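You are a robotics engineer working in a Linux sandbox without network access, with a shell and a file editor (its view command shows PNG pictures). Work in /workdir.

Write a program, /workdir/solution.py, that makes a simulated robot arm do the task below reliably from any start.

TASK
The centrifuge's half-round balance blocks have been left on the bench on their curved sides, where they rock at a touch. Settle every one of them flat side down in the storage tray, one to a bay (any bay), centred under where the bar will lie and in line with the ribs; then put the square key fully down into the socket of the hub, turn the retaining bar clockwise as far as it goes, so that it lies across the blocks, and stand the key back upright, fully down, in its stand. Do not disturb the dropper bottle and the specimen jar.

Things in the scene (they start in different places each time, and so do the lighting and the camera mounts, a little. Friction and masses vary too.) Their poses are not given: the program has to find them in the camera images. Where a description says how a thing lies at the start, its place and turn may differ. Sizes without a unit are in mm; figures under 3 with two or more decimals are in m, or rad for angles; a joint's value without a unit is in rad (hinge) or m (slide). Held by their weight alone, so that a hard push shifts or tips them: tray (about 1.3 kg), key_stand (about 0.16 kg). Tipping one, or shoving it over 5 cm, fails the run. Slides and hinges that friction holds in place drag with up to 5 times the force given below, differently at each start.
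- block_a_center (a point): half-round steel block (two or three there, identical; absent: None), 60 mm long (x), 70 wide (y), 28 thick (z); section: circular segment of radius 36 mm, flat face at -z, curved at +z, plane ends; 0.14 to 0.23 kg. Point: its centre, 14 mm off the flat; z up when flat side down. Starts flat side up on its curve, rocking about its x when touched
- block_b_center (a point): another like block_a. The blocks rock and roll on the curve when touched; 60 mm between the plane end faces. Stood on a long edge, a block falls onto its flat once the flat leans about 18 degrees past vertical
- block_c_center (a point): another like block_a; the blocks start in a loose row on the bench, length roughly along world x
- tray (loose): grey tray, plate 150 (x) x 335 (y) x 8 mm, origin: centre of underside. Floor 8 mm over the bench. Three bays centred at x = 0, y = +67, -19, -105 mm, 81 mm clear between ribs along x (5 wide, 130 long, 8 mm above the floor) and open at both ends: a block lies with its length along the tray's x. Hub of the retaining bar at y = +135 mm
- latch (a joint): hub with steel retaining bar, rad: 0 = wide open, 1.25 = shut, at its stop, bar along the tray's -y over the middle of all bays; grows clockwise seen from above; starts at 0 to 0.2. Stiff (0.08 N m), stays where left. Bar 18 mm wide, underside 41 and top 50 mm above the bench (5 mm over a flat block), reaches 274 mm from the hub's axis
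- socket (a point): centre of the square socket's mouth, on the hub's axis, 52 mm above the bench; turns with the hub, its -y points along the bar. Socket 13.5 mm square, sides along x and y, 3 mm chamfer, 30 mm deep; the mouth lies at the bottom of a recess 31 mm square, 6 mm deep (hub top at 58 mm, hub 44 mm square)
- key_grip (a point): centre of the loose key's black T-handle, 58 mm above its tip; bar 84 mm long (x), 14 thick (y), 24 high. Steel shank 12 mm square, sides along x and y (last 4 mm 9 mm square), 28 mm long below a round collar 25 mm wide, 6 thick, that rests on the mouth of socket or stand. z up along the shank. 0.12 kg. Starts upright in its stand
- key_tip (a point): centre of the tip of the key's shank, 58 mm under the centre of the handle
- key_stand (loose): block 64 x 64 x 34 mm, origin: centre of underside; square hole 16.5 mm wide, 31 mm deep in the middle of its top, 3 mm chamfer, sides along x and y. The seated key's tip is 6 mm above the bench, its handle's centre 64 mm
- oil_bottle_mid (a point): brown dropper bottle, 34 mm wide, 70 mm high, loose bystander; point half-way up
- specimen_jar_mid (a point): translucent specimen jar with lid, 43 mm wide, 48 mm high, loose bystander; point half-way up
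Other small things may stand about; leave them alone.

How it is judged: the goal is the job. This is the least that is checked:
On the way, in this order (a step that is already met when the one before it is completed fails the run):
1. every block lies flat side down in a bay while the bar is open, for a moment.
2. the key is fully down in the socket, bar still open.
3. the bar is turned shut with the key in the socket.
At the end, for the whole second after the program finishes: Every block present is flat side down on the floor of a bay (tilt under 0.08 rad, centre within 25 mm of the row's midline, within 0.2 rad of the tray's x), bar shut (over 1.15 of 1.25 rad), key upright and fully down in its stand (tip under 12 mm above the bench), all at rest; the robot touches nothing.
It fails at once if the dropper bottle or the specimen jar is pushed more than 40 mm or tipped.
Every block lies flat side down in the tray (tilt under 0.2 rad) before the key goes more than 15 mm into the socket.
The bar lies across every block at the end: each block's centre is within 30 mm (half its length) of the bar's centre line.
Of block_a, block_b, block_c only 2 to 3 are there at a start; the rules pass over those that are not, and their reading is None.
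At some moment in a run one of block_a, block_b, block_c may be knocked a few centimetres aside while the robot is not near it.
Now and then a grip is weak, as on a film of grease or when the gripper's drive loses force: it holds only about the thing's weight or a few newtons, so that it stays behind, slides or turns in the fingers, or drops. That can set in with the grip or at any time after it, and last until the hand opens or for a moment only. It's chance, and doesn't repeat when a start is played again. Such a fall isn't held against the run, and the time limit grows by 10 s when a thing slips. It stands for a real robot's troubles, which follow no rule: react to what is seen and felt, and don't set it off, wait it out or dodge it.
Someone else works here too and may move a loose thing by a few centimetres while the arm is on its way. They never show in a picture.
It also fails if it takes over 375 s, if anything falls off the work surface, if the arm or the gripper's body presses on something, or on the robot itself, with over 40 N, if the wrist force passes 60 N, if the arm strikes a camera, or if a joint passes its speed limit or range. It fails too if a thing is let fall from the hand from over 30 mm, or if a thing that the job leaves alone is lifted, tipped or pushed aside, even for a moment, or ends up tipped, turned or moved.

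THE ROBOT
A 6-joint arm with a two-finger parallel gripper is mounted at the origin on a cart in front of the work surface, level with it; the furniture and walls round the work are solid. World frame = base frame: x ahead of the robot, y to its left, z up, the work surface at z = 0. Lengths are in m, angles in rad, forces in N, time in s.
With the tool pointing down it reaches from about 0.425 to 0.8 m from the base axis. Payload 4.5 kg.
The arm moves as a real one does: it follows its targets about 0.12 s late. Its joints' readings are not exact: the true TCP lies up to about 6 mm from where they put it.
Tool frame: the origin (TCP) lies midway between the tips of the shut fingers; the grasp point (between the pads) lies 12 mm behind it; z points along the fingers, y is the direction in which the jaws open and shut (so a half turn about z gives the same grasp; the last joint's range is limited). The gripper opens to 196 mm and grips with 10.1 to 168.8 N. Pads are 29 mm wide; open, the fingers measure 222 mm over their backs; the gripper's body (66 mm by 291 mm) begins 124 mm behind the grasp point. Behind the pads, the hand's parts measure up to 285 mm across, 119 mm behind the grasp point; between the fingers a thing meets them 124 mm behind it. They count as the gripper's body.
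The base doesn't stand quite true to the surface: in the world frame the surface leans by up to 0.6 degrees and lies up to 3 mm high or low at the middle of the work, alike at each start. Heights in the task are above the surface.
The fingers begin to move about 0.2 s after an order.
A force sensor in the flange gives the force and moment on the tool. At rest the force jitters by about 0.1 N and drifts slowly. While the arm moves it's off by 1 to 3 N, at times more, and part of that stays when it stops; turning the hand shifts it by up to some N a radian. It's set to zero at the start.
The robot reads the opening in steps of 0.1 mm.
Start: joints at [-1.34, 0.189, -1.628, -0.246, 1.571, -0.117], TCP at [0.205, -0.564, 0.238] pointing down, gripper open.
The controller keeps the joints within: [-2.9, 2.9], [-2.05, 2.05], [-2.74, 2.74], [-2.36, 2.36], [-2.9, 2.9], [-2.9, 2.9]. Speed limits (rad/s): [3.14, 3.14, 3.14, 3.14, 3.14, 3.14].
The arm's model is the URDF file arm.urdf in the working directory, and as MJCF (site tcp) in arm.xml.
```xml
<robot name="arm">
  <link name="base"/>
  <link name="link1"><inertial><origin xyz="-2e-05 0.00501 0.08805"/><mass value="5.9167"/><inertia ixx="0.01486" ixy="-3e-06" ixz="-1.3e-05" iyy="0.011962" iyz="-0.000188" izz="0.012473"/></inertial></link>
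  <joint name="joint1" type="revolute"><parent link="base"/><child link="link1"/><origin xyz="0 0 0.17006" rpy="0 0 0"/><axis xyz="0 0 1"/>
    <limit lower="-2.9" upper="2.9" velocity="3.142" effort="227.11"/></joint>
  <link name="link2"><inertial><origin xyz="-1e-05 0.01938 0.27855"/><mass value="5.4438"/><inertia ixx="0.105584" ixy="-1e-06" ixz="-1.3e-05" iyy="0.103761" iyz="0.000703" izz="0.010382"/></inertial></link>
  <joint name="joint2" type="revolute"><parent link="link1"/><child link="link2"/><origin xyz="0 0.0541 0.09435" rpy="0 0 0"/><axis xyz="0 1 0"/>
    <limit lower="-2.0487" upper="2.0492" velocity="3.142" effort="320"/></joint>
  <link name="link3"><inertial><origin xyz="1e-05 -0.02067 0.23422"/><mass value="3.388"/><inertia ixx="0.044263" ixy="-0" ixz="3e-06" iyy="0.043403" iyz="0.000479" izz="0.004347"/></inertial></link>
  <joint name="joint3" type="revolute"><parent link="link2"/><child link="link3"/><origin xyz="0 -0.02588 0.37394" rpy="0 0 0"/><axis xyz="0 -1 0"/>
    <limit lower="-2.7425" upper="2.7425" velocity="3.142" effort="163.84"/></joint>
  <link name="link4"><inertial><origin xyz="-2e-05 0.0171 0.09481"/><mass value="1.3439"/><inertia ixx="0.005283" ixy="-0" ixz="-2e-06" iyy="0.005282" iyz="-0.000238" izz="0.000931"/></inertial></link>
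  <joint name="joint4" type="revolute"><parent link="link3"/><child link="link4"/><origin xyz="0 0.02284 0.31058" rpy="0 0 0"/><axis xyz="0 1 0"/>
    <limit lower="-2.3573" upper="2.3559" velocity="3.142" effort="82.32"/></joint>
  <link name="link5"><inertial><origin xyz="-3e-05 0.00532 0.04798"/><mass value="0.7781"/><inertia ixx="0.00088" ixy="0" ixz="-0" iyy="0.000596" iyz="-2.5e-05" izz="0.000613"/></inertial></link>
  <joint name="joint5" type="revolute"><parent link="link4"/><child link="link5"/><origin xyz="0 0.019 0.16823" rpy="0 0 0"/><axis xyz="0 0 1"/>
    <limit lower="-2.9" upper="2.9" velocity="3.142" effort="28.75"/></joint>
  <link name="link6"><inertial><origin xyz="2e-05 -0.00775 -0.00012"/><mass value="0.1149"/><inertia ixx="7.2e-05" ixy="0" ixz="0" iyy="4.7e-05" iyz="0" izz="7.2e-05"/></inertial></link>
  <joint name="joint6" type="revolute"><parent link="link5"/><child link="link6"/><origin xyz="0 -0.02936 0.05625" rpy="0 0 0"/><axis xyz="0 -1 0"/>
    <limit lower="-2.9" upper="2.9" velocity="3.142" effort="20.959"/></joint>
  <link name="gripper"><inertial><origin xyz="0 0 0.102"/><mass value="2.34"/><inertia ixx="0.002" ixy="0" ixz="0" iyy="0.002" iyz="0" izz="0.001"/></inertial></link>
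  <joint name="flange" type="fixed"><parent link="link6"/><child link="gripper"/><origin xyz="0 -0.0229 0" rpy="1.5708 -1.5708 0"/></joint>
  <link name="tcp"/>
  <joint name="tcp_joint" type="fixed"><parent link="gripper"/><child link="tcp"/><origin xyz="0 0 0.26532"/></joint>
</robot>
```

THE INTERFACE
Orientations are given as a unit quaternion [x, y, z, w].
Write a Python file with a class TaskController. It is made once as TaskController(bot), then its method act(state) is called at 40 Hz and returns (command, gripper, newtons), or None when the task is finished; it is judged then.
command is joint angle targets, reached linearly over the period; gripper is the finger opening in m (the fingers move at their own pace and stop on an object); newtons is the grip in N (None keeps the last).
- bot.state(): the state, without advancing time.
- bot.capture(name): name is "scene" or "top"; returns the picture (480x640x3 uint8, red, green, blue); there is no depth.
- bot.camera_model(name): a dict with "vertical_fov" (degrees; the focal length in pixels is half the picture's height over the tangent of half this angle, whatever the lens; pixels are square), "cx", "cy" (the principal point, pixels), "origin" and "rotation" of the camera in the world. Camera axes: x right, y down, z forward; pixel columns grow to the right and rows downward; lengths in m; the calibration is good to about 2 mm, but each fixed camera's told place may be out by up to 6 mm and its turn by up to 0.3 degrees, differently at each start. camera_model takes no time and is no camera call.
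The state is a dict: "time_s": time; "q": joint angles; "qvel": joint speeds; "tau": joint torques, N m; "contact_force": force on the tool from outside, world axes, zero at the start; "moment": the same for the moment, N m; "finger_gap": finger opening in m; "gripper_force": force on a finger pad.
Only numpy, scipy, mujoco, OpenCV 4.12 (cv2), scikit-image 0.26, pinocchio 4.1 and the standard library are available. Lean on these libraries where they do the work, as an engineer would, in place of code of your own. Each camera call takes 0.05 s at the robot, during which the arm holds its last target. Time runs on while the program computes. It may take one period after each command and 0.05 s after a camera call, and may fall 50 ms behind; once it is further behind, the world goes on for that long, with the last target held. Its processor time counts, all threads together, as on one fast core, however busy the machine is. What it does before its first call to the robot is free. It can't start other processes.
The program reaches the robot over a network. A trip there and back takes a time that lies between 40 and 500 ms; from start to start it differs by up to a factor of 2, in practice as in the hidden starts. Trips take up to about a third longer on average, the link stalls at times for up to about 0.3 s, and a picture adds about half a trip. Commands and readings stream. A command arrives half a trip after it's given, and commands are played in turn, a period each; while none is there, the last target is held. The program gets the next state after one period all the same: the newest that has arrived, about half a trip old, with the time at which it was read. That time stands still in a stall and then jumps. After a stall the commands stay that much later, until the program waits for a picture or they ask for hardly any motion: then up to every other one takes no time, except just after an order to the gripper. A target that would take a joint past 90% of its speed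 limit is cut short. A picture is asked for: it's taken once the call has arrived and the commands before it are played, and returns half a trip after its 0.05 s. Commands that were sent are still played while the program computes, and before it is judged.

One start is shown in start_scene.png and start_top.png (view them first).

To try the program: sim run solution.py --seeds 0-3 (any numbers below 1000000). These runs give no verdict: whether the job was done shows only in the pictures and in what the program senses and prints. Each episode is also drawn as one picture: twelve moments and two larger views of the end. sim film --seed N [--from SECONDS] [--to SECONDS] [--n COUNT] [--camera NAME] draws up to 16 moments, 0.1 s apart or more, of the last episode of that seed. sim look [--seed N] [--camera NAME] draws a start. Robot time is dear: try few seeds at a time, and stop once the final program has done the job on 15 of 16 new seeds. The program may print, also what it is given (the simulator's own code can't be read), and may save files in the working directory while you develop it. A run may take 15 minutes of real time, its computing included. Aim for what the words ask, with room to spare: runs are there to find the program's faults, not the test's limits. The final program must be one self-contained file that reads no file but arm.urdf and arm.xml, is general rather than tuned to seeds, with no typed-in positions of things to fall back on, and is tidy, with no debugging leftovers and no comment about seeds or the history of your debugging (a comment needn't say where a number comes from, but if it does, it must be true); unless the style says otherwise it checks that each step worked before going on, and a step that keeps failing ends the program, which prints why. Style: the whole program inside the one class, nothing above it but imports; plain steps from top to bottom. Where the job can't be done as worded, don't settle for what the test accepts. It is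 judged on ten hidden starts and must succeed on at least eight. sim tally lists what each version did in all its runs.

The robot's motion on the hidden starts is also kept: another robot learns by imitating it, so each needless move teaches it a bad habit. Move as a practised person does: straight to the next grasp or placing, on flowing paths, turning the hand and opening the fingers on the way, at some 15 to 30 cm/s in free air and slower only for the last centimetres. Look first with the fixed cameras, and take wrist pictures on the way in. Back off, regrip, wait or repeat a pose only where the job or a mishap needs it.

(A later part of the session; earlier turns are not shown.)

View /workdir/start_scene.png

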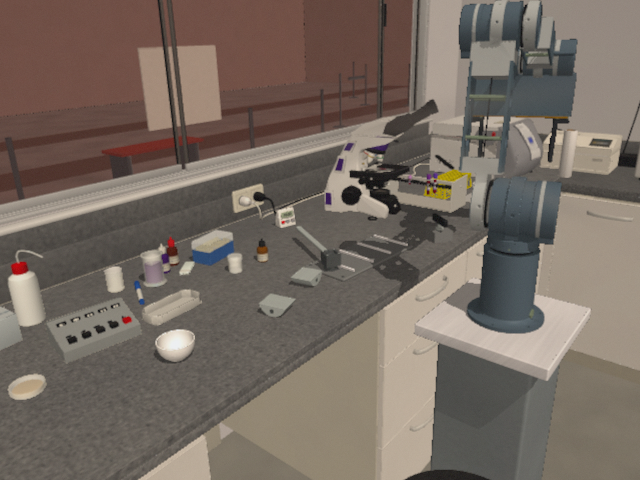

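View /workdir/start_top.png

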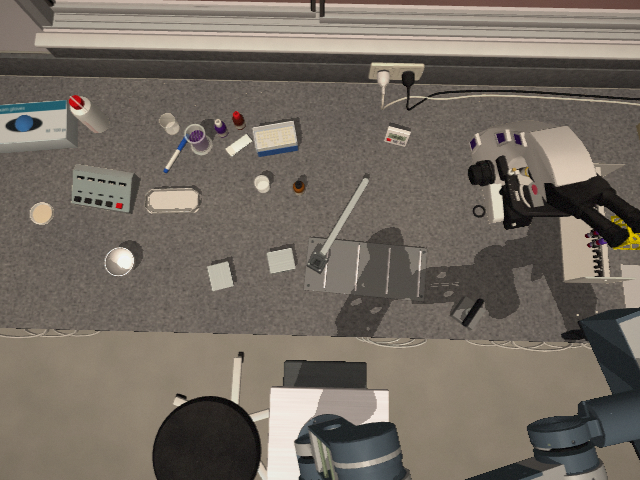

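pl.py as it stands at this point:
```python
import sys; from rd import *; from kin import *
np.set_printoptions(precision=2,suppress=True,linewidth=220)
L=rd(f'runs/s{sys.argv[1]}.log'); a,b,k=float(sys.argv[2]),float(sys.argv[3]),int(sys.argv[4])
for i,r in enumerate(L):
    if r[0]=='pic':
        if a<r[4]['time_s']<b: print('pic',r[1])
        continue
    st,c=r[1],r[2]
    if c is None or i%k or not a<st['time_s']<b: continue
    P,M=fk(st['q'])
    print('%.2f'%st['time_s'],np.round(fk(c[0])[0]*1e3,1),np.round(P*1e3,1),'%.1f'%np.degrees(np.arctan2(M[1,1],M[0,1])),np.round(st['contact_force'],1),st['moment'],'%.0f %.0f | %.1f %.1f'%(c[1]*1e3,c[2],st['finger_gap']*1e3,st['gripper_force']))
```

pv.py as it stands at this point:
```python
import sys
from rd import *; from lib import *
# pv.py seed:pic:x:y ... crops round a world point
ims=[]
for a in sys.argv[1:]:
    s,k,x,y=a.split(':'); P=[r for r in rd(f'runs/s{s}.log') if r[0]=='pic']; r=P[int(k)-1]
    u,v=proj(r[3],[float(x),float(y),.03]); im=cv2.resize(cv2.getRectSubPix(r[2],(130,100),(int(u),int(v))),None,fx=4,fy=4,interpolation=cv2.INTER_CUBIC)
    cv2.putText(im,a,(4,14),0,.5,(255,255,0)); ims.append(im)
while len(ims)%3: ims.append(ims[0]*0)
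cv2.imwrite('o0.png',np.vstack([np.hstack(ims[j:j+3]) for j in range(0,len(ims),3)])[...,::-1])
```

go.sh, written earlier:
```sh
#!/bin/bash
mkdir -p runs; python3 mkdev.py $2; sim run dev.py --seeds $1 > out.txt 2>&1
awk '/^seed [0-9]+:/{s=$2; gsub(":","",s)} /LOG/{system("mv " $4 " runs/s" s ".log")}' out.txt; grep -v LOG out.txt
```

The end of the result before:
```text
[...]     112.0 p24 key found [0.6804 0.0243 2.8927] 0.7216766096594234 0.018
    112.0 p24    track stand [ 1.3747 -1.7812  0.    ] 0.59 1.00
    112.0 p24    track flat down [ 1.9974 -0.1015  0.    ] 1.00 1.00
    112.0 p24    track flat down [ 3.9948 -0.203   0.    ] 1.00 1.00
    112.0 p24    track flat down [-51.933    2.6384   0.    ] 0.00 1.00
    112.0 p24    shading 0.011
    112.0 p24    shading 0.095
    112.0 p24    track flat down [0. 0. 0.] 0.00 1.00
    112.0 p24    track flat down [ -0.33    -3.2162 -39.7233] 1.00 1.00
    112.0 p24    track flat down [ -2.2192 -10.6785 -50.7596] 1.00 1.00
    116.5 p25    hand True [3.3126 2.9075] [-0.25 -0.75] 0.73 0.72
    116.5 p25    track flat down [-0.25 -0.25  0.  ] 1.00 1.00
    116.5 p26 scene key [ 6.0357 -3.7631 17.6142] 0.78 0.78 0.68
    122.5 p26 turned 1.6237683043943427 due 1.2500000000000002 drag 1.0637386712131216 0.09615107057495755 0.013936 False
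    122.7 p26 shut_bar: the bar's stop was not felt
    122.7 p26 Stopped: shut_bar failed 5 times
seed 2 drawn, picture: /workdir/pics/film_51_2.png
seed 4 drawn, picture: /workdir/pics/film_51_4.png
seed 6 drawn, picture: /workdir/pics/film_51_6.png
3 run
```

```bash
cd /workdir; python3 pl.py 6 57.5 62 4;echo; python3 pl.py 6 73 77 4; python3 pl.py 2 52 56 5; python3 pv.py 6:1:.7:-.05 6:15:.7:-.05 6:18:.7:-.05 6:17:.68:0 6:7:.55:.05 6:8:.55:.05
```

View /workdir/o0.png

```text
57.54 [674.7  18.8  73.5] [674.3  18.5  77.9] -122.1 [-0.3  1.4  0.4] [ 0.32 -0.74 -0.07] 2 10 | 13.9 10.1
57.62 [674.7  18.8  72.6] [674.3  18.5  77.1] -122.1 [-0.6  0.8 -0.1] [ 0.29 -0.65 -0.06] 2 10 | 13.9 10.1
57.73 [674.7  18.8  72.7] [674.9  18.4  76.9] -122.1 [-5.1  1.3  8.9] [ 0.17  0.75 -0.05] 2 10 | 13.9 10.1
57.83 [674.7  18.8  76.5] [675.5  18.3  76.8] -122.1 [-6.2  1.  12.9] [ 0.15  1.03 -0.06] 2 10 | 13.9 10.1
57.93 [674.7  18.8  76.9] [676.1  18.3  76.7] -122.1 [-9.9  0.9 18.6] [ 0.14  1.98 -0.08] 2 10 | 13.9 10.1
58.03 [674.7  18.8  76.9] [676.5  18.1  76.4] -122.1 [-10.3   0.   20.7] [-0.04  2.09 -0.08] 2 10 | 13.9 10.1
58.12 [674.7  18.8  76.9] [676.8  17.9  76. ] -122.1 [-9.7  0.1 20.7] [-0.19  1.91 -0.08] 2 25 | 13.9 10.1
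58.23 [674.7  18.8  76.9] [676.6  17.9  75.9] -122.1 [-1.6 -0.6 11.9] [-0.28 -0.42 -0.07] 2 25 | 13.9 10.1
58.34 [674.7  18.8  76.9] [675.2  18.   76. ] -122.1 [0.6 1.7 3.6] [ 0.29 -1.04 -0.07] 2 25 | 13.9 10.1
58.40 [674.7  18.8  76.9] [675.   18.1  76. ] -122.1 [1.5 0.9 3.2] [ 0.15 -1.31 -0.08] 2 25 | 13.9 25.0
58.53 [674.7  18.8  76.9] [674.6  18.1  76. ] -122.9 [ 1.3 -0.3  1.9] [-0.24 -1.31 -0.06] 2 25 | 13.9 25.0
58.63 [674.7  18.8  76.9] [674.4  18.2  76. ] -124.9 [1.4 0.3 1.7] [-0.26 -1.3  -0.01] 2 25 | 13.9 25.0
58.72 [674.7  18.8  76.9] [674.4  18.3  76. ] -127.5 [ 1.7 -1.3  1.3] [-0.15 -1.28  0.  ] 2 25 | 13.9 25.0
58.84 [674.7  18.8  76.9] [674.4  18.5  76. ] -133.1 [ 1.8 -0.8  0.9] [ 0.03 -1.37  0.06] 2 25 | 13.9 25.0
58.93 [674.7  18.8  76.9] [674.4  18.5  76. ] -137.7 [2.9 0.5 0.6] [ 0.06 -1.46  0.17] 2 25 | 13.9 25.0
59.02 [674.7  18.8  76.9] [674.4  18.6  76. ] -142.4 [3.  0.9 1.4] [ 0.15 -1.32  0.32] 2 25 | 13.9 25.0
59.14 [674.7  18.8  76.9] [674.4  18.7  76. ] -148.3 [ 4.   1.2 -0.2] [ 0.08 -1.63  0.75] 2 25 | 13.9 25.1
59.22 [674.7  18.8  76.9] [674.4  18.8  76. ] -152.1 [4.1 1.6 0.8] [ 0.14 -1.37  0.89] 2 25 | 14.3 25.8
59.30 [674.7  18.8  76.9] [674.4  18.9  76. ] -156.4 [3.6 1.3 1.2] [ 0.22 -1.31  1.01] 2 25 | 14.7 26.5
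59.42 [674.7  18.8  76.9] [674.4  19.1  76. ] -162.8 [3.7 2.  2.8] [ 0.32 -1.12  1.02] 2 25 | 15.3 27.2
59.48 [674.7  18.8  76.9] [674.4  19.1  76. ] -165.8 [5.5 1.6 2.7] [ 0.3  -1.54  1.  ] 2 25 | 15.3 27.1
59.63 [674.7  18.8  76.9] [674.4  19.1  76.1] -173.6 [5.8 0.6 0.4] [ 0.35 -1.47  0.38] 2 25 | 14.3 24.7
59.73 [674.7  18.8  76.9] [674.4  19.1  76.1] -178.2 [5.7 0.6 1.4] [ 0.33 -1.46  0.31] 2 25 | 14.3 24.6
59.83 [674.7  18.8  76.9] [674.4  19.   76.1] 177.7 [ 4.7 -1.1  1.3] [-0.28 -1.02 -0.15] 2 25 | 13.9 25.0
59.93 [674.7  18.8  76.9] [674.4  19.   76.1] 174.7 [ 4.8 -2.1  2.3] [-0.38 -0.94 -0.27] 2 25 | 13.9 25.0
60.02 [674.7  18.8  76.9] [674.4  19.   76.1] 173.0 [ 5.1 -1.8  2.2] [-0.43 -0.98 -0.22] 2 25 | 13.9 25.0
60.12 [674.7  18.8  76.9] [674.3  19.   76.1] 171.8 [ 4.8 -1.6  1.2] [-0.28 -0.99 -0.24] 2 25 | 13.9 25.0
60.23 [674.7  18.8  76.9] [674.2  19.   76.1] 170.4 [ 4.4 -1.8 -0. ] [-0.18 -0.88 -0.14] 2 25 | 13.9 25.0
60.33 [674.7  18.8  76.9] [674.2  19.   76.1] 169.3 [ 5.  -1.8 -1.8] [-0.25 -0.86 -0.09] 2 25 | 13.9 25.0
60.43 [674.7  18.8  76.9] [674.1  19.   76.2] 168.1 [ 4.2 -2.4 -3. ] [-0.27 -0.84 -0.09] 2 25 | 13.9 25.0
60.54 [674.7  18.8  76.9] [674.2  19.   76.3] 166.9 [ 4.2 -2.4 -2.2] [-0.26 -0.61 -0.05] 2 25 | 13.9 25.0
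60.62 [674.7  18.8  76.9] [674.2  19.   76.4] 165.9 [ 2.7 -1.7 -1.5] [-0.06 -0.28 -0.02] 2 25 | 13.9 24.9
60.74 [674.7  18.8  76.9] [674.2  18.9  76.5] 164.6 [ 2.  -2.  -1.6] [-0.04 -0.06 -0.03] 2 25 | 13.9 24.9
60.83 [674.7  18.8  76.9] [674.3  18.9  76.5] 163.6 [ 2.3 -2.2 -0.9] [-0.06 -0.07 -0.04] 2 25 | 13.9 24.9
60.94 [674.7  18.8  76.9] [674.4  18.8  76.7] 162.3 [ 2.6 -1.9 -1.2] [-0.05 -0.08 -0.03] 2 25 | 13.9 24.9
61.03 [674.7  18.8  76.9] [674.5  18.8  76.7] 161.2 [ 2.4 -2.  -1.2] [-0.06 -0.06 -0.02] 2 25 | 13.9 24.9
61.10 [674.7  18.8  76.9] [674.5  18.8  76.7] 160.4 [ 2.6 -2.4 -1.5] [-0.08 -0.06 -0.03] 2 25 | 13.9 24.9
61.23 [674.7  18.8  76.9] [674.5  18.8  76.8] 159.0 [ 2.6 -2.5 -1.1] [-0.07 -0.07 -0.05] 2 25 | 13.9 24.9
61.33 [674.7  18.8  76.9] [674.5  18.8  76.8] 157.9 [ 2.  -1.9 -0.7] [-0.07 -0.06 -0.03] 2 25 | 13.9 24.9
61.43 [674.7  18.8  76.9] [674.5  18.8  76.8] 156.6 [ 1.9 -2.2 -0.7] [-0.08 -0.05 -0.03] 2 25 | 13.9 24.9
61.52 [674.7  18.8  76.9] [674.5  18.8  76.8] 155.6 [ 1.9 -2.2 -1.2] [-0.07 -0.06 -0.03] 2 30 | 13.9 24.9
61.58 [674.7  18.8  76.9] [674.5  18.8  76.8] 154.9 [ 2.4 -2.3 -1.2] [-0.08 -0.06 -0.04] 2 30 | 13.9 24.9
61.73 [674.7  18.8  76.9] [674.6  18.8  76.8] 153.2 [ 1.9 -2.  -0.9] [-0.06 -0.06 -0.05] 50 30 | 13.9 24.9
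61.81 [674.7  18.8  76.9] [674.6  18.8  76.8] 152.3 [ 2.3 -2.4 -0.9] [-0.05 -0.05 -0.04] 50 30 | 13.8 29.9
61.92 [674.7  18.8  76.9] [674.6  18.8  76.8] 153.8 [ 2.6 -2.1 -0.5] [-0.08 -0.07 -0.08] 50 30 | 13.8 29.9

73.02 [676.3  18.5  76. ] [676.3  18.7  76.1] -16.1 [-7.7 -6.1  2.6] [-0.16  0.77 -0.32] 2 30 | 13.9 29.8
73.11 [676.3  18.5  76. ] [676.3  18.7  76.1] -16.1 [-7.5 -6.2  2.4] [-0.18  0.75 -0.31] 2 30 | 13.9 29.8
73.22 [676.3  18.5  76. ] [676.3  18.7  76.1] -16.1 [-7.5 -6.2  2.6] [-0.16  0.77 -0.31] 2 25 | 13.9 29.8
73.33 [676.3  18.5  76. ] [676.3  18.7  76.1] -16.1 [-7.5 -6.3  2.4] [-0.17  0.75 -0.31] 2 25 | 13.9 29.8
73.42 [676.3  18.5  76. ] [676.3  18.7  76.1] -16.1 [-7.8 -5.9  2.3] [-0.18  0.7  -0.3 ] 2 25 | 14.1 24.8
73.51 [676.3  18.5  76. ] [676.3  18.7  76.1] -16.2 [-7.4 -5.6  2.2] [-0.11  0.65 -0.29] 2 25 | 14.1 24.8
73.62 [676.3  18.5  76. ] [676.3  18.7  76.1] -17.4 [-6.1 -5.4  2.3] [ 0.03  0.36 -0.29] 2 25 | 14.1 24.8
73.72 [676.3  18.5  76. ] [676.4  18.7  76.1] -19.6 [-5.4 -5.1  1.3] [-0.05  0.09 -0.28] 2 25 | 14.1 24.7
73.82 [676.3  18.5  76. ] [676.4  18.7  76.1] -23.0 [-6.1 -5.3  1.8] [-0.07  0.08 -0.29] 2 25 | 13.9 24.7
73.92 [676.3  18.5  76. ] [676.4  18.7  76. ] -27.3 [-7.8 -6.3  2.8] [-0.49  0.58 -0.25] 2 25 | 14.1 24.8
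74.03 [676.3  18.5  76. ] [676.4  18.5  76. ] -32.2 [-9.2 -7.4  3. ] [-0.81  1.08 -0.09] 2 25 | 13.9 24.8
74.07 [676.3  18.5  76. ] [676.4  18.4  76. ] -34.2 [-8.7 -7.   1.9] [-0.89  0.92 -0.05] 2 25 | 13.9 24.8
74.20 [676.3  18.5  76. ] [676.3  18.3  76. ] -41.1 [-8.2 -8.   2.5] [-1.04  0.68 -0.09] 2 25 | 13.9 24.7
74.32 [676.3  18.5  76. ] [676.3  18.2  76. ] -46.7 [-7.4 -6.8  1.5] [-1.15  0.59 -0.08] 2 25 | 13.9 24.7
74.41 [676.3  18.5  76. ] [676.3  18.1  76. ] -51.1 [-8.3 -5.9  2.2] [-1.06  0.67 -0.08] 2 25 | 13.9 24.8
74.52 [676.3  18.5  76. ] [676.3  18.1  76. ] -56.5 [-9.1 -4.5  1. ] [-0.67  1.11  0.38] 2 25 | 14.1 25.0
74.61 [676.3  18.5  76. ] [676.3  18.1  76. ] -61.2 [-6.9 -3.9  1.5] [-0.35  0.65  0.6 ] 2 25 | 14.3 25.6
74.72 [676.3  18.5  76. ] [676.3  18.3  76. ] -66.7 [-7.9 -3.7  1.4] [-0.45  0.62  0.8 ] 2 25 | 14.9 26.6
74.81 [676.3  18.5  76. ] [676.4  18.3  76. ] -71.5 [-6.  -2.4  1.6] [-0.41  0.25  0.88] 2 25 | 15.3 27.3
74.91 [676.3  18.5  76. ] [676.3  18.3  76. ] -76.6 [-5.5 -3.8  1.5] [-0.73  0.41  0.78] 2 25 | 15.1 26.7
75.03 [676.3  18.5  76. ] [676.3  18.2  76. ] -82.6 [-5.7 -4.1  1.8] [-1.04  0.42  0.48] 2 25 | 14.6 25.2
75.12 [676.3  18.5  76. ] [676.3  18.1  76. ] -86.8 [-6.2 -3.5  1.8] [-1.09  0.55  0.25] 2 25 | 14.3 24.7
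75.22 [676.3  18.5  76. ] [676.3  18.   76. ] -89.6 [-6.3 -4.1  1.8] [-1.15  0.7   0.1 ] 2 25 | 14.2 24.5
75.31 [676.3  18.5  76. ] [676.4  18.   76. ] -91.6 [-4.3 -4.6  0.8] [-1.12 -0.24 -0.26] 2 25 | 13.9 24.9
75.42 [676.3  18.5  76. ] [676.4  18.   76. ] -93.2 [-3.8 -5.3  0.4] [-1.53 -0.25 -0.25] 2 25 | 13.9 24.9
75.52 [676.3  18.5  76. ] [676.4  18.   76. ] -94.4 [-4.9 -5.1  1.2] [-1.41 -0.03 -0.43] 2 25 | 13.9 24.9
75.61 [676.3  18.5  76. ] [676.4  18.   76. ] -95.5 [-4.9 -5.   1.8] [-1.5  -0.03 -0.41] 2 25 | 13.9 24.9
75.72 [676.3  18.5  76. ] [676.4  18.   76. ] -96.8 [-4.7 -5.2  1.4] [-1.59  0.08 -0.36] 2 25 | 13.9 25.0
75.79 [676.3  18.5  76. ] [676.4  18.2  76. ] -97.6 [-5.8 -5.2  2. ] [-1.58  0.52 -0.47] 2 25 | 13.9 25.0
75.88 [676.3  18.5  76. ] [676.4  18.2  76. ] -98.6 [-6.7 -5.8  3.1] [-1.8   0.87 -0.27] 2 25 | 13.9 25.0
76.03 [676.3  18.5  76. ] [676.4  18.2  76. ] -100.2 [-6.9 -5.8  2.7] [-1.83  0.91 -0.2 ] 2 25 | 13.9 25.0
76.09 [676.3  18.5  76. ] [676.3  18.2  76. ] -101.0 [-6.4 -6.   2.6] [-1.86  0.94 -0.17] 2 25 | 13.9 25.0
76.19 [676.3  18.5  76. ] [676.3  18.2  76. ] -102.1 [-6.5 -5.8  3.6] [-1.88  0.93 -0.14] 2 25 | 13.9 25.0
76.33 [676.3  18.5  76. ] [676.3  18.2  76. ] -103.7 [-6.5 -5.   3.1] [-1.63  0.92 -0.1 ] 2 25 | 13.9 25.0
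76.42 [676.3  18.5  76. ] [676.3  18.2  76. ] -104.7 [-6.9 -4.7  3.6] [-1.44  1.02 -0.1 ] 2 25 | 13.9 25.0
76.52 [676.3  18.5  76. ] [676.3  18.3  76. ] -105.8 [-6.8 -4.8  3.6] [-1.39  1.03 -0.09] 2 25 | 13.9 25.0
76.60 [676.3  18.5  76. ] [676.3  18.3  76. ] -106.8 [-6.6 -4.5  4.3] [-1.36  0.99 -0.09] 2 25 | 13.9 25.0
76.72 [676.3  18.5  76. ] [676.3  18.4  76. ] -108.2 [-7.4 -4.1  4.3] [-1.36  0.98 -0.09] 2 25 | 13.9 25.0
76.83 [676.3  18.5  76. ] [676.3  18.5  76. ] -109.4 [-5.9 -4.3  4.3] [-1.34  0.96 -0.09] 2 30 | 13.9 25.0
76.92 [676.3  18.5  76. ] [676.3  18.5  76. ] -110.5 [-6.4 -4.6  4.9] [-1.3   0.93 -0.07] 2 30 | 13.9 25.0
52.11 [ 554.1 -167.8   77.2] [ 555.8 -168.6   76.8] -124.9 [-6.1  3.2 20.1] [ 0.5   1.94 -0.03] 2 10 | 13.9 10.1
52.23 [ 554.1 -167.8   77.2] [ 556.2 -168.8   76.3] -124.9 [-6.   2.6 20.8] [ 0.3   1.66 -0.04] 2 25 | 13.9 10.1
52.34 [ 554.1 -167.8   77.2] [ 555.9 -168.7   76.2] -124.9 [ 2.  -0.5  8.5] [-0.48 -0.62 -0.01] 2 25 | 13.9 10.1
52.47 [ 554.1 -167.8   77.2] [ 554.3 -168.    76.2] -124.9 [ 2.7 -0.3  1.6] [-0.43 -0.86 -0.02] 2 25 | 13.9 10.1
52.61 [ 554.1 -167.8   77.2] [ 553.8 -167.8   76.2] -125.1 [ 3.1 -1.4 -1. ] [-0.77 -1.02 -0.01] 2 25 | 13.9 25.0
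52.73 [ 554.1 -167.8   77.2] [ 553.6 -167.7   76.3] -126.7 [ 2.8 -2.3 -1.6] [-0.82 -0.91  0.02] 2 25 | 13.9 25.0
52.85 [ 554.1 -167.8   77.2] [ 553.7 -167.7   76.4] -130.0 [ 2.5 -2.8 -1.5] [-0.94 -0.92  0.02] 2 25 | 13.9 25.0
52.98 [ 554.1 -167.8   77.2] [ 553.8 -167.7   76.5] -135.5 [ 5.  -0.4 -1.4] [-0.39 -1.23  0.14] 2 25 | 13.9 25.0
53.09 [ 554.1 -167.8   77.2] [ 553.8 -167.6   76.5] -141.0 [ 6.2 -1.  -3.2] [-0.35 -1.51  0.41] 2 25 | 13.9 25.0
53.23 [ 554.1 -167.8   77.2] [ 553.9 -167.4   76.5] -147.8 [ 4.3 -0.2 -1.9] [-0.21 -1.49  0.42] 2 25 | 13.9 25.0
53.36 [ 554.1 -167.8   77.2] [ 554.  -167.3   76.5] -154.2 [ 4.5 -1.  -2.2] [-0.12 -1.5   0.42] 2 25 | 13.9 25.0
53.48 [ 554.1 -167.8   77.2] [ 554.  -167.2   76.5] -160.6 [ 4.8 -0.5 -2.7] [-0.04 -1.51  0.42] 2 25 | 13.9 25.0
53.60 [ 554.1 -167.8   77.2] [ 554.  -167.1   76.5] -166.6 [ 4.5  0.2 -2.5] [ 0.01 -1.51  0.42] 2 25 | 13.9 25.1
53.72 [ 554.1 -167.8   77.2] [ 554.  -167.1   76.5] -172.3 [ 5.3 -0.4 -1.9] [ 0.04 -1.51  0.42] 2 25 | 13.9 25.1
53.84 [ 554.1 -167.8   77.2] [ 554.  -167.1   76.5] -178.6 [ 5.1  0.1 -2.2] [ 0.07 -1.51  0.44] 2 25 | 13.9 25.1
53.98 [ 554.1 -167.8   77.2] [ 554.  -167.1   76.5] 174.7 [ 3.8 -1.2 -1.5] [ 0.06 -1.5   0.42] 2 25 | 13.9 25.0
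54.08 [ 554.1 -167.8   77.2] [ 554.  -167.1   76.5] 170.4 [ 4.1 -1.  -1.7] [ 0.03 -1.49  0.4 ] 2 25 | 13.9 25.0
54.22 [ 554.1 -167.8   77.2] [ 554.  -167.1   76.5] 167.0 [ 4.2 -0.9 -2.1] [-0.04 -1.47  0.39] 2 25 | 13.9 25.0
54.36 [ 554.1 -167.8   77.2] [ 554.  -167.1   76.5] 165.0 [ 3.7 -2.  -3. ] [-0.15 -1.32  0.39] 2 25 | 13.9 25.0
54.48 [ 554.1 -167.8   77.2] [ 553.9 -167.    76.6] 163.5 [ 3.5 -1.5 -4.5] [-0.1  -1.2   0.39] 2 25 | 13.9 25.0
54.61 [ 554.1 -167.8   77.2] [ 553.8 -167.1   76.6] 162.1 [ 3.3 -1.  -5.3] [ 0.07 -1.11  0.4 ] 2 25 | 13.9 25.0
54.73 [ 554.1 -167.8   77.2] [ 553.8 -167.1   76.6] 160.7 [ 2.1 -0.5 -6.4] [ 0.18 -1.02  0.4 ] 2 25 | 13.9 25.0
54.85 [ 554.1 -167.8   77.2] [ 553.7 -167.1   76.6] 159.3 [ 2.  0. -7.] [ 0.29 -0.91  0.41] 2 25 | 13.9 25.0
54.98 [ 554.1 -167.8   77.2] [ 553.7 -167.2   76.6] 157.8 [ 1.3 -0.1 -7.8] [ 0.33 -0.82  0.4 ] 2 25 | 13.9 25.0
55.08 [ 554.1 -167.8   77.2] [ 553.7 -167.3   76.6] 156.6 [ 1.2 -0.4 -9.1] [ 0.34 -0.74  0.39] 2 25 | 13.9 25.0
55.22 [ 554.1 -167.8   77.2] [ 553.7 -167.3   76.6] 155.1 [ 1.3  0.2 -9.1] [ 0.46 -0.79  0.53] 2 25 | 13.9 25.1
55.34 [ 554.1 -167.8   77.2] [ 553.6 -167.5   76.7] 153.6 [ 1.3 -1.  -9.9] [ 0.19 -0.73  0.63] 2 30 | 13.9 25.1
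55.44 [ 554.1 -167.8   77.2] [ 553.6 -167.8   76.7] 152.5 [  1.3  -0.8 -11.4] [-0.01 -0.69  0.67] 2 30 | 13.9 25.1
55.60 [ 554.1 -167.8   77.4] [ 553.6 -167.9   76.8] 150.7 [  1.8  -1.2 -12.1] [-0.11 -0.68  0.67] 2 30 | 13.9 25.2
55.70 [ 554.2 -167.8   81.1] [ 553.6 -167.9   76.8] 150.1 [ -0.1  -0.9 -11.3] [-0.03 -0.46  0.47] 2 30 | 13.8 30.1
55.83 [ 554.3 -167.8   91.2] [ 553.7 -168.    77. ] 157.2 [-1.9  1.6 -4.1] [0.57 0.53 0.1 ] 2 30 | 13.8 30.0
55.86 [ 554.  -168.1  105.6] [ 553.8 -168.    77.2] 158.6 [-3.9  1.1 -1.6] [0.62 0.79 0.08] 2 30 | 13.8 30.0
```

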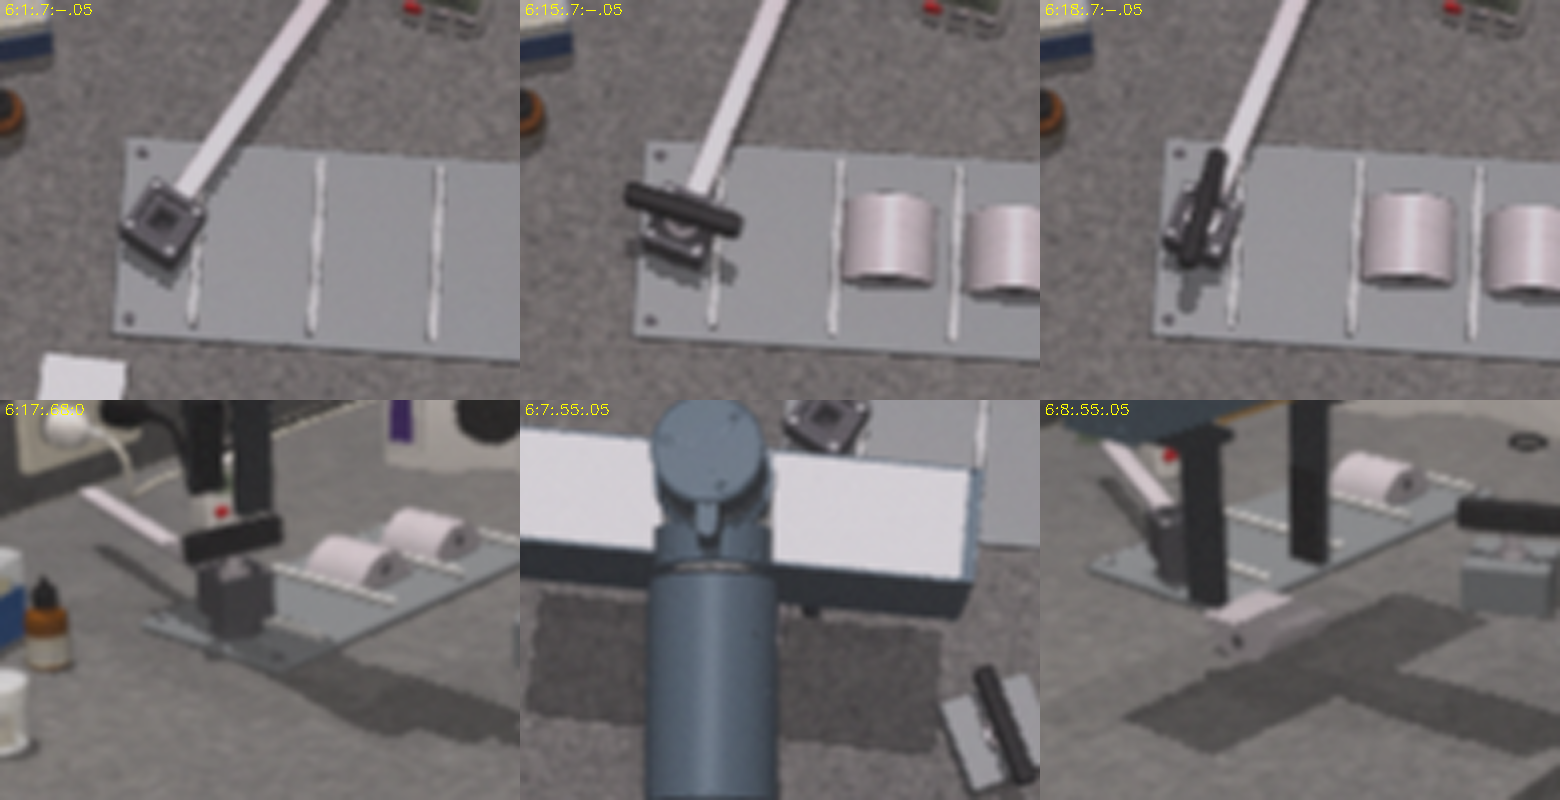

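```bash
cd /workdir && wc -l solution.py && sed -n 1,420p solution.py
```

```bash
cd /workdir && sed -n 421,800p solution.py
```

```bash
cd /workdir && sed -n 801,1400p solution.py
```

```bash
cd /workdir && cat mkdev.py go.sh pl.py ed.py; ls; sim tally
```

```text
1084 solution.py
import itertools
from types import SimpleNamespace

import cv2
import mujoco
import numpy as np
from scipy import ndimage
from scipy.spatial.transform import Rotation


class TaskController:
    """Turns the balance blocks over, stows them, shuts the bar with the key and puts the key back.

    The steps are generators that yield once per control period. Things are placed in the world as the
    top camera sees it, by (x, y, yaw). The arm is stiff, so whatever is set down is held lightly and
    gives way in the fingers.
    """

    PERIOD = .025
    UP = np.array([0., 0., 1.])
    JOINT_LIMITS = np.array([2.9, 2.05, 2.74, 2.36, 2.9, 2.9]) - .08
    JOINT_SPEEDS = np.array([1.1, 1.1, 1.3, 1.5, 1.5, 1.9])
    AREA, CELL = (.29, .92, -.76, .70), .003    # the part of the bench that is mapped, and its grid
    BAYS = (-.105, -.019, .066)                 # along the tray; the last keeps 1 mm off the hub's corner
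    RIBS = (.110, .024, -.062, -.148)
    HUB, SHUT = .135, 1.25
    BLOCK, HANDLE = .060, .014                  # widths between the fingers
    FIRM, LIGHT = 30., 10.1                     # grips for carrying and for setting down
    GOOD_FIT = {"flat up": .62, "flat down": .36, "tray": .36, "key": .6, "stand": .36}

    class Mishap(Exception):
        """A step did not work; it is tried again after a fresh look."""

    class GiveUp(Exception):
        """The job cannot be finished."""

    def __init__(self, bot):
        cv2.setNumThreads(1)
        self.model = mujoco.MjModel.from_xml_path("arm.xml")
        self.data = mujoco.MjData(self.model)
        self.make_shapes()
        # Errors of the joint readings, the top camera's place and its turn, with their covariance.
        self.errors = np.zeros(12)
        self.doubt = np.diag(np.r_[.007, [.004] * 5, [.004] * 3, [.003] * 3] ** 2)
        self.offset = np.zeros(3)
        self.held = None
        self.bot = bot
        self.state = bot.state()
        self.q, self.gap, self.force = np.array(self.state["q"]), self.state["finger_gap"], self.FIRM
        self.home = self.q.copy()
        self.script = self.job()

    def act(self, state):
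        self.state = state
        if next(self.script, "done") == "done":
            return None
        return self.q, self.gap, self.force

    # ---------------------------------------------------------------- the job

    def job(self):
        try:
            self.first_survey()
            yield from self.insist(self.stow_blocks, 8)
            yield from self.insist(self.shut_bar, 5)
            yield from self.insist(self.return_key, 5)
            yield from self.insist(self.check_all, 4)
            print("Done: the blocks are under the bar and the key is in its stand.")
        except self.GiveUp as why:
            print("Stopped:", why)

    def insist(self, step, tries):
        """Do a step; after a mishap move out of the camera's way, find everything anew and do it again."""
        for attempt in range(tries):
            try:
                if attempt:
                    yield from self.step_aside()
                    self.survey(self.look("top"))
                return (yield from step())
            except self.Mishap as mishap:
                print(f"{step.__name__}: {mishap}")
        raise self.GiveUp(f"{step.__name__} failed {tries} times")

    def stow_blocks(self):
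        for _ in range(4 * len(self.blocks)):
            if any(block.lost for block in self.blocks):
                raise self.Mishap("a block is no longer where it was")
            waiting = [block for block in self.blocks if not self.stowed(block)]
            if not waiting:
                return
            if self.held:
                yield from self.set_in_bay(self.held)
                continue
            waiting.sort(key=lambda block: np.hypot(*(block.pose - self.tray.pose)[:2]))
            block = next((b for b in waiting if b.kind == "flat down" or self.plan_turn(b)), None)
            if block is None:
                yield from self.move_into_the_open(waiting[-1])
            elif block.between_ribs:
                yield from self.slide_to_middle(block)
            else:
                if block.kind == "flat up":
                    yield from self.turn_over(block)
                else:
                    yield from self.hover_over(block, .05, .09)
                yield from self.pick_up(block)
                yield from self.set_in_bay(block)
        raise self.Mishap("the blocks do not stay in their bays")

    def turn_over(self, block):
        """Take a block by its ends with the hand leaning one way, and lay it down leaning the other way."""
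        plan = self.plan_turn(block)
        for _ in range(4):
            if plan is None:
                raise self.Mishap("there is no room to turn a block over")
            yield from self.glide(self.route(plan.hover, gap=plan.gap))
            yield from self.look_again(block)
            plan = self.plan_turn(block)
            if plan and np.abs(plan.hover - self.q).max() < .12:
                break
        else:
            raise self.Mishap("the block does not stay put")
        yield from self.glide(self.line(plan.pick, .11, gap=plan.gap))
        yield from self.grip(block, self.BLOCK)

        # The low edge meets the bench on the last stretch, and the block rolls on over it in the fingers.
        yield from self.glide(self.route(plan.land), self.line(plan.rest, .05, plan.land, force=self.LIGHT))
        yield from self.release(plan.gap)
        block.kind, block.pose, block.floor = "flat down", plan.site, 0.
        yield from self.wait(.15)
        top = self.look("top")
        self.measure_hand(top)
        if not self.track(top, block):
            raise self.Mishap("the block did not fall onto its flat")

    def pick_up(self, block, for_bay=True):
        """Bring the open hand round a block and grip its ends, upright or leaning as its bay needs."""
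        block.tilt = self.best_bay(block)[1] if for_bay else 0.
        block.hold = .011 + .0145 * abs(np.sin(block.tilt))
        grasp = self.over(block.pose, block.floor + block.hold, block.tilt)
        yield from self.glide(self.line(grasp, .12, arch=.006))
        yield from self.grip(block, self.BLOCK)

    def move_into_the_open(self, block):
        """Move a block that the hand cannot lean over to a free spot, its length towards the robot."""
        heights = self.obstacles(.075, without=block)
        sites = self.sites_near(block)
        sites = sites[self.clearance(heights, np.zeros((1, 3)), sites, np.eye(3)) >= 0]
        if not len(sites):
            raise self.Mishap("there is no room to turn a block over")
        site = np.r_[sites[0, :2], np.arctan2(sites[0, 1], sites[0, 0])]
        yield from self.hover_over(block, .05, .09)
        yield from self.pick_up(block, for_bay=False)
        above = self.over(site, block.hold + .015)
        yield from self.glide(self.route(above),
                              self.line(self.over(site, block.hold - .002), .03, above, force=self.LIGHT))
        yield from self.release(.09)
        block.pose, block.floor = site, 0.

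    def set_in_bay(self, block):
        def over_bay(height, aside=0.):
            bay = self.best_bay(block)[0]
            return self.over_bay(0, bay + aside * (bay == self.BAYS[-1]), block.hold + height, block.tilt)

        # The way down into the bay next to the hub keeps a little aside of it.
        yield from self.travel_to(self.tray, lambda: over_bay(.062, -.008))
        bay, near, low = self.best_bay(block)[0], over_bay(.028, -.008), over_bay(.010)
        yield from self.glide(self.line(near, .15), self.line(low, .08, near, force=self.LIGHT),
                              self.line(over_bay(-.002), .03, low))
        yield from self.release(.084)
        block.pose, block.floor = self.on_tray(0, bay), .008
        block.kind, block.between_ribs, block.checked = "flat down", True, False

    def slide_to_middle(self, block):
        """Slide a block back along its bay. The fingers stand either side of the bar, if that is shut."""
        x, y, _ = self.place_in_tray(block)
        tilt = self.best_bay(block, [y])[1]
        along = y - .014 * (y > self.BAYS[1] + .04)    # clear of the open bar
        low = .011 + .0145 * abs(np.sin(tilt))
        above = self.over_bay(x / 2, along, low + .056, tilt)
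        yield from self.glide(self.route(above, gap=.084 + abs(x)),
                              self.line(self.over_bay(x / 2, along, low, tilt), .08, above))
        yield from self.grip(block, self.BLOCK)
        self.held = None    # it stays on the floor of its bay
        yield from self.glide(self.line(self.over_bay(0, along, low, tilt), .05))
        yield from self.release(.084)
        block.pose, block.checked = self.on_tray(0, y), False

    def best_bay(self, block, bays=None):
        """A free bay, and the least tilt that keeps the gripper's body clear of tall things there."""
        if bays is None:
            taken = [self.place_in_tray(other)[1] for other in self.blocks if other is not block]
            bays = [y for y in self.BAYS if all(abs(y - at) > .06 for at in taken)]
        if not bays:
            raise self.Mishap("no bay is free")
        heights, body = self.obstacles(0, tall=.027), self.hand_points(0)
        body = body[body[:, 2] < -.13]
        for tilt in [abs(block.tilt)] if block is self.held else (0., .25, .45, .6):
            for bay in bays:
                spot = self.on_tray(0, bay)
                if self.clearance(heights, body, np.r_[spot[:2], .02], self.hand(spot[2], tilt)) > .01:
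                    # The hand leans towards the hub, which is its left or its right.
                    heading = self.tcp(self.over(spot, .02))[1][:2, 1]
                    return bay, np.copysign(tilt, heading @ (np.cos(spot[2]), np.sin(spot[2])))
        raise self.GiveUp("the hand has no room over a free bay")

    def over_bay(self, x, y, height, tilt):
        return self.over(self.on_tray(x, y) + (0, 0, np.pi * (tilt < 0)), .008 + height, tilt, 2 * np.pi if tilt else np.pi)

    def shut_bar(self):
        while not (self.held and self.key.floor):
            if not self.held:
                yield from self.fetch_key()
                continue
            yield from self.travel_to(self.tray, lambda: self.key_over(self.socket(), .075))
            if not all(self.stowed(block, within=.02) for block in self.blocks):
                yield from self.return_key()
                continue
            yield from self.insert_key(self.socket(), mouth=.052)
            self.key.floor = .018
        yield from self.turn_key()

    def fetch_key(self):
        """Take the key; while the bar is open, only after seeing all blocks in their bays on the way."""
        key = self.key
        while self.tray.bar > self.SHUT - .35:
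            yield from self.stow_blocks()
            yield from self.travel_to(key, lambda: self.vantage(self.over_key(.092), self.blocks, .07), .05)
            if not all(block.checked for block in self.blocks):
                yield from self.glide(self.route(self.vantage(self.q, self.blocks, .3)))
                yield from self.look_again()
                yield from self.travel_to(key, lambda: self.over_key(.092))
            if all(map(self.stowed, self.blocks)):
                break
        else:
            yield from self.travel_to(key, lambda: self.over_key(.092), .05)
        above = self.over_key(.084)
        yield from self.glide(self.line(above, .15), self.line(self.over_key(.058), .08, above))
        yield from self.grip(key, self.HANDLE)
        key.hold = .052

    def over_key(self, height):
        spare = self.tray.bar + .45 if self.key.floor else 0.
        return self.over(self.key.pose + (0, 0, np.pi / 2), self.key.floor + height, spare=spare)

    def key_over(self, hole, height):
        """Joints that hold the key's tip at a height over a square hole, with room left to shut the bar."""
        return self.over(hole, height + self.key.hold, period=np.pi / 2, spare=self.tray.bar + .45)

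    def insert_key(self, hole, mouth):
        """Lower the key into a hole; whenever its tip or its shank stands on the rim, feel round for the way in."""
        yield from self.glide(self.line(self.key_over(hole, mouth + .003), .06, force=self.FIRM))
        readings = []
        for _ in range(6):
            yield
            readings.append(self.state["contact_force"])
        tip, turn = self.tcp(self.q)
        aim0 = tip.copy()
        touch = SimpleNamespace(tip=tip, turn=turn, rest=np.mean(readings, 0), push=np.zeros(3))
        for _ in range(5):
            depth = yield from self.lower_key(touch, mouth + self.key.hold)
            print("depth %.1f" % (depth * 1e3), (self.tcp(self.state["q"])[0] - aim0) * 1e3, touch.push)
            if depth > .02:
                # Take the load off before the grip is firm again.
                touch.tip[2] = self.tcp(self.state["q"])[0][2]
                yield from self.glide(self.line(self.solve(touch.tip, turn, self.q), .05))
                self.key.hold = touch.tip[2] - (mouth - .028)
                return
            yield from self.feel_round(touch)
            print("dropped", (touch.tip - aim0) * 1e3, touch.push)
        raise self.Mishap("the key does not go in")

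    def lower_key(self, touch, level):
        """Go down until the key is stopped; returns how far the fingertips then are under `level`."""
        speed = 0.
        while True:
            depth = level - touch.tip[2]
            if depth > .037:
                raise self.Mishap("the key met nothing where it should come to rest")
            if touch.push[2] > (4 if depth < .01 else 6):
                return level - self.tcp(self.state["q"])[0][2]
            if depth > .012:
                self.force = self.LIGHT
            speed += .3 * ((.006 if depth < .008 else .025 if depth < .023 else .009) - speed)
            touch.tip[2] -= speed * self.PERIOD
            yield from self.give_way(touch, touch.tip, 2.)

    def feel_round(self, touch):
        """Slide the lightly pressed key along a widening spiral until it sinks."""
        self.force = self.FIRM
        level = self.tcp(self.state["q"])[0][2]
        radius = angle = 0.
        for _ in range(round(14 / self.PERIOD)):
            at = self.tcp(self.state["q"])[0]
            if at[2] < level - .001:
                touch.tip[:2] = at[:2]
                return
            if radius > .0035 and np.hypot(*touch.push[:2]) > 6:    # against a wall: begin anew, further from it
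                radius = .001
            swept = .007 * self.PERIOD / max(radius, .001)
            angle += swept
            radius = min(radius + (.0016 if radius < .0033 else .0033) * swept / (2 * np.pi), .008)
            touch.tip[2] += (touch.push[2] - 8) * .0003 * self.PERIOD
            yield from self.give_way(touch, touch.tip + radius * np.array([np.cos(angle), np.sin(angle), 0]), 4.)
        raise self.Mishap("the key does not find the hole")

    def give_way(self, touch, tip, slack):
        """One period of a move by touch: go to `tip`, and drift with any sideways push over `slack`."""
        self.q = self.solve(tip, touch.turn, self.q)
        yield
        self.check_grip()
        touch.push += .5 * (self.state["contact_force"] - touch.rest - touch.push)
        sideways = np.hypot(*touch.push[:2])
        if sideways > slack:
            touch.tip[:2] += touch.push[:2] * (1 - slack / sideways) * .0004 * self.PERIOD

    def turn_key(self):
        """Turn clockwise until the bar's stop is felt, then ease back so that the key comes free."""
        yield from self.wait(.15)
        self.force = 25.
        start, due, rest = self.q[5], self.tray.bar, self.state["moment"][2]
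        drags, speed, at_stop = [0.], 0., False
        while not at_stop and self.q[5] - start < due + .45 and self.state["finger_gap"] < self.HANDLE + .002:
            speed = min(max(4 * (due + .14 - (self.q[5] - start)), .2), speed + .06, .9)
            self.q = self.q + np.r_[np.zeros(5), speed * self.PERIOD]
            yield
            self.check_grip()
            turned, torque = self.state["q"][5] - start, self.state["moment"][2] - rest
            if turned < due - .05:
                drags.append(torque)
            else:
                at_stop = torque > np.median(drags[-12:]) + .15
        print("turned", turned, "due", due, "drag", np.median(drags[-12:]), torque, self.state["finger_gap"], at_stop)
        yield from self.glide(self.line(np.r_[self.q[:5], self.state["q"][5] - .15], .02, force=self.FIRM))
        if not at_stop:
            raise self.Mishap("the bar's stop was not felt")
        self.tray.bar = 0.

    def return_key(self):
        if not self.held:
            if self.key.floor == 0:
                return
            yield from self.fetch_key()
        self.key.floor = 0.
        yield from self.travel_to(self.stand, lambda: self.key_over(self.stand.pose, .05))
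        yield from self.insert_key(self.stand.pose, mouth=.034)
        yield from self.release(.05)
        turn = self.tcp(self.q)[1]
        self.key.pose = np.r_[self.stand.pose[:2], np.arctan2(turn[1, 0], turn[0, 0])]

    def check_all(self):
        """Withdraw until the top camera sees the result, and put right what has been knocked since."""
        for _ in range(4):
            tip, turn = self.tcp(self.q)
            clear = self.solve(np.r_[tip[:2], max(tip[2], .13)], turn, self.q)
            yield from self.glide(self.route(self.vantage(clear, [*self.blocks, self.key], .3)))
            yield from self.look_again()
            self.find_bar(self.top)
            print("final", self.tray.bar, [np.array(self.place_in_tray(b)) * 1e3 for b in self.blocks])
            if self.key.lost or any(block.lost for block in self.blocks):
                raise self.Mishap("something is no longer where it was")
            if not all(block.between_ribs for block in self.blocks):
                raise self.GiveUp("a block has left its bay since the bar was shut")
            if self.tray.bar > .06:
                yield from self.shut_bar()
            elif not all(map(self.stowed, self.blocks)):
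                yield from self.stow_blocks()
            elif self.key.floor == 0:
                return
            yield from self.return_key()
        raise self.Mishap("things do not stay put")

    # ---------------------------------------------------------------- parts of steps

    def hover_over(self, block, height, gap):
        yield from self.travel_to(block, lambda: self.over(block.pose, block.floor + height), gap)

    def travel_to(self, thing, goal, gap=None):
        """Go to a pose over a thing and look again from there; follow the thing if it has been moved."""
        for _ in range(4):
            before = thing.pose
            yield from self.glide(self.route(goal(), gap=gap))
            yield from self.look_again(thing)
            if np.hypot(*(thing.pose - before)[:2]) < .008 and abs(thing.pose[2] - before[2]) < .1:
                return
        raise self.Mishap(f"the {thing.kind} does not stay put")

    def step_aside(self):
        """Swing the arm out of the top camera's picture of the bench, to the nearer side."""
        if self.held is self.key and self.key.floor:
            yield from self.release(.05)
        goal = self.home.copy()
        goal[0] = np.copysign(goal[0], self.q[0])
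        goal[5] = self.q[5]
        if np.abs(goal - self.q).max() > .01:
            yield from self.glide(self.route(goal, least_height=.17), careful=False)
        yield from self.wait(.2)

    def grip(self, thing, width):
        self.gap, self.force = width - .012, self.FIRM
        for _ in range(60):
            yield
            if self.state["gripper_force"] > self.FIRM / 2 or self.state["finger_gap"] < width - .004:
                break
        if abs(self.state["finger_gap"] - width) > .004:
            yield from self.release(width + .035)
            raise self.Mishap(f"the fingers did not close on the {thing.kind} as they should")
        self.held, thing.width, thing.grasp = thing, width, self.q

    def check_grip(self):
        if self.held and self.state["finger_gap"] < self.held.width - .004:
            kind, self.held = self.held.kind, None
            raise self.Mishap(f"the {kind} slipped out of the fingers")

    def release(self, gap):
        self.gap, self.held, before = gap, None, self.state["finger_gap"]
        for _ in range(60):
            yield
            if self.state["finger_gap"] > min(before + .005, gap - .002):
                return
        raise self.Mishap("the fingers do not open")
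```

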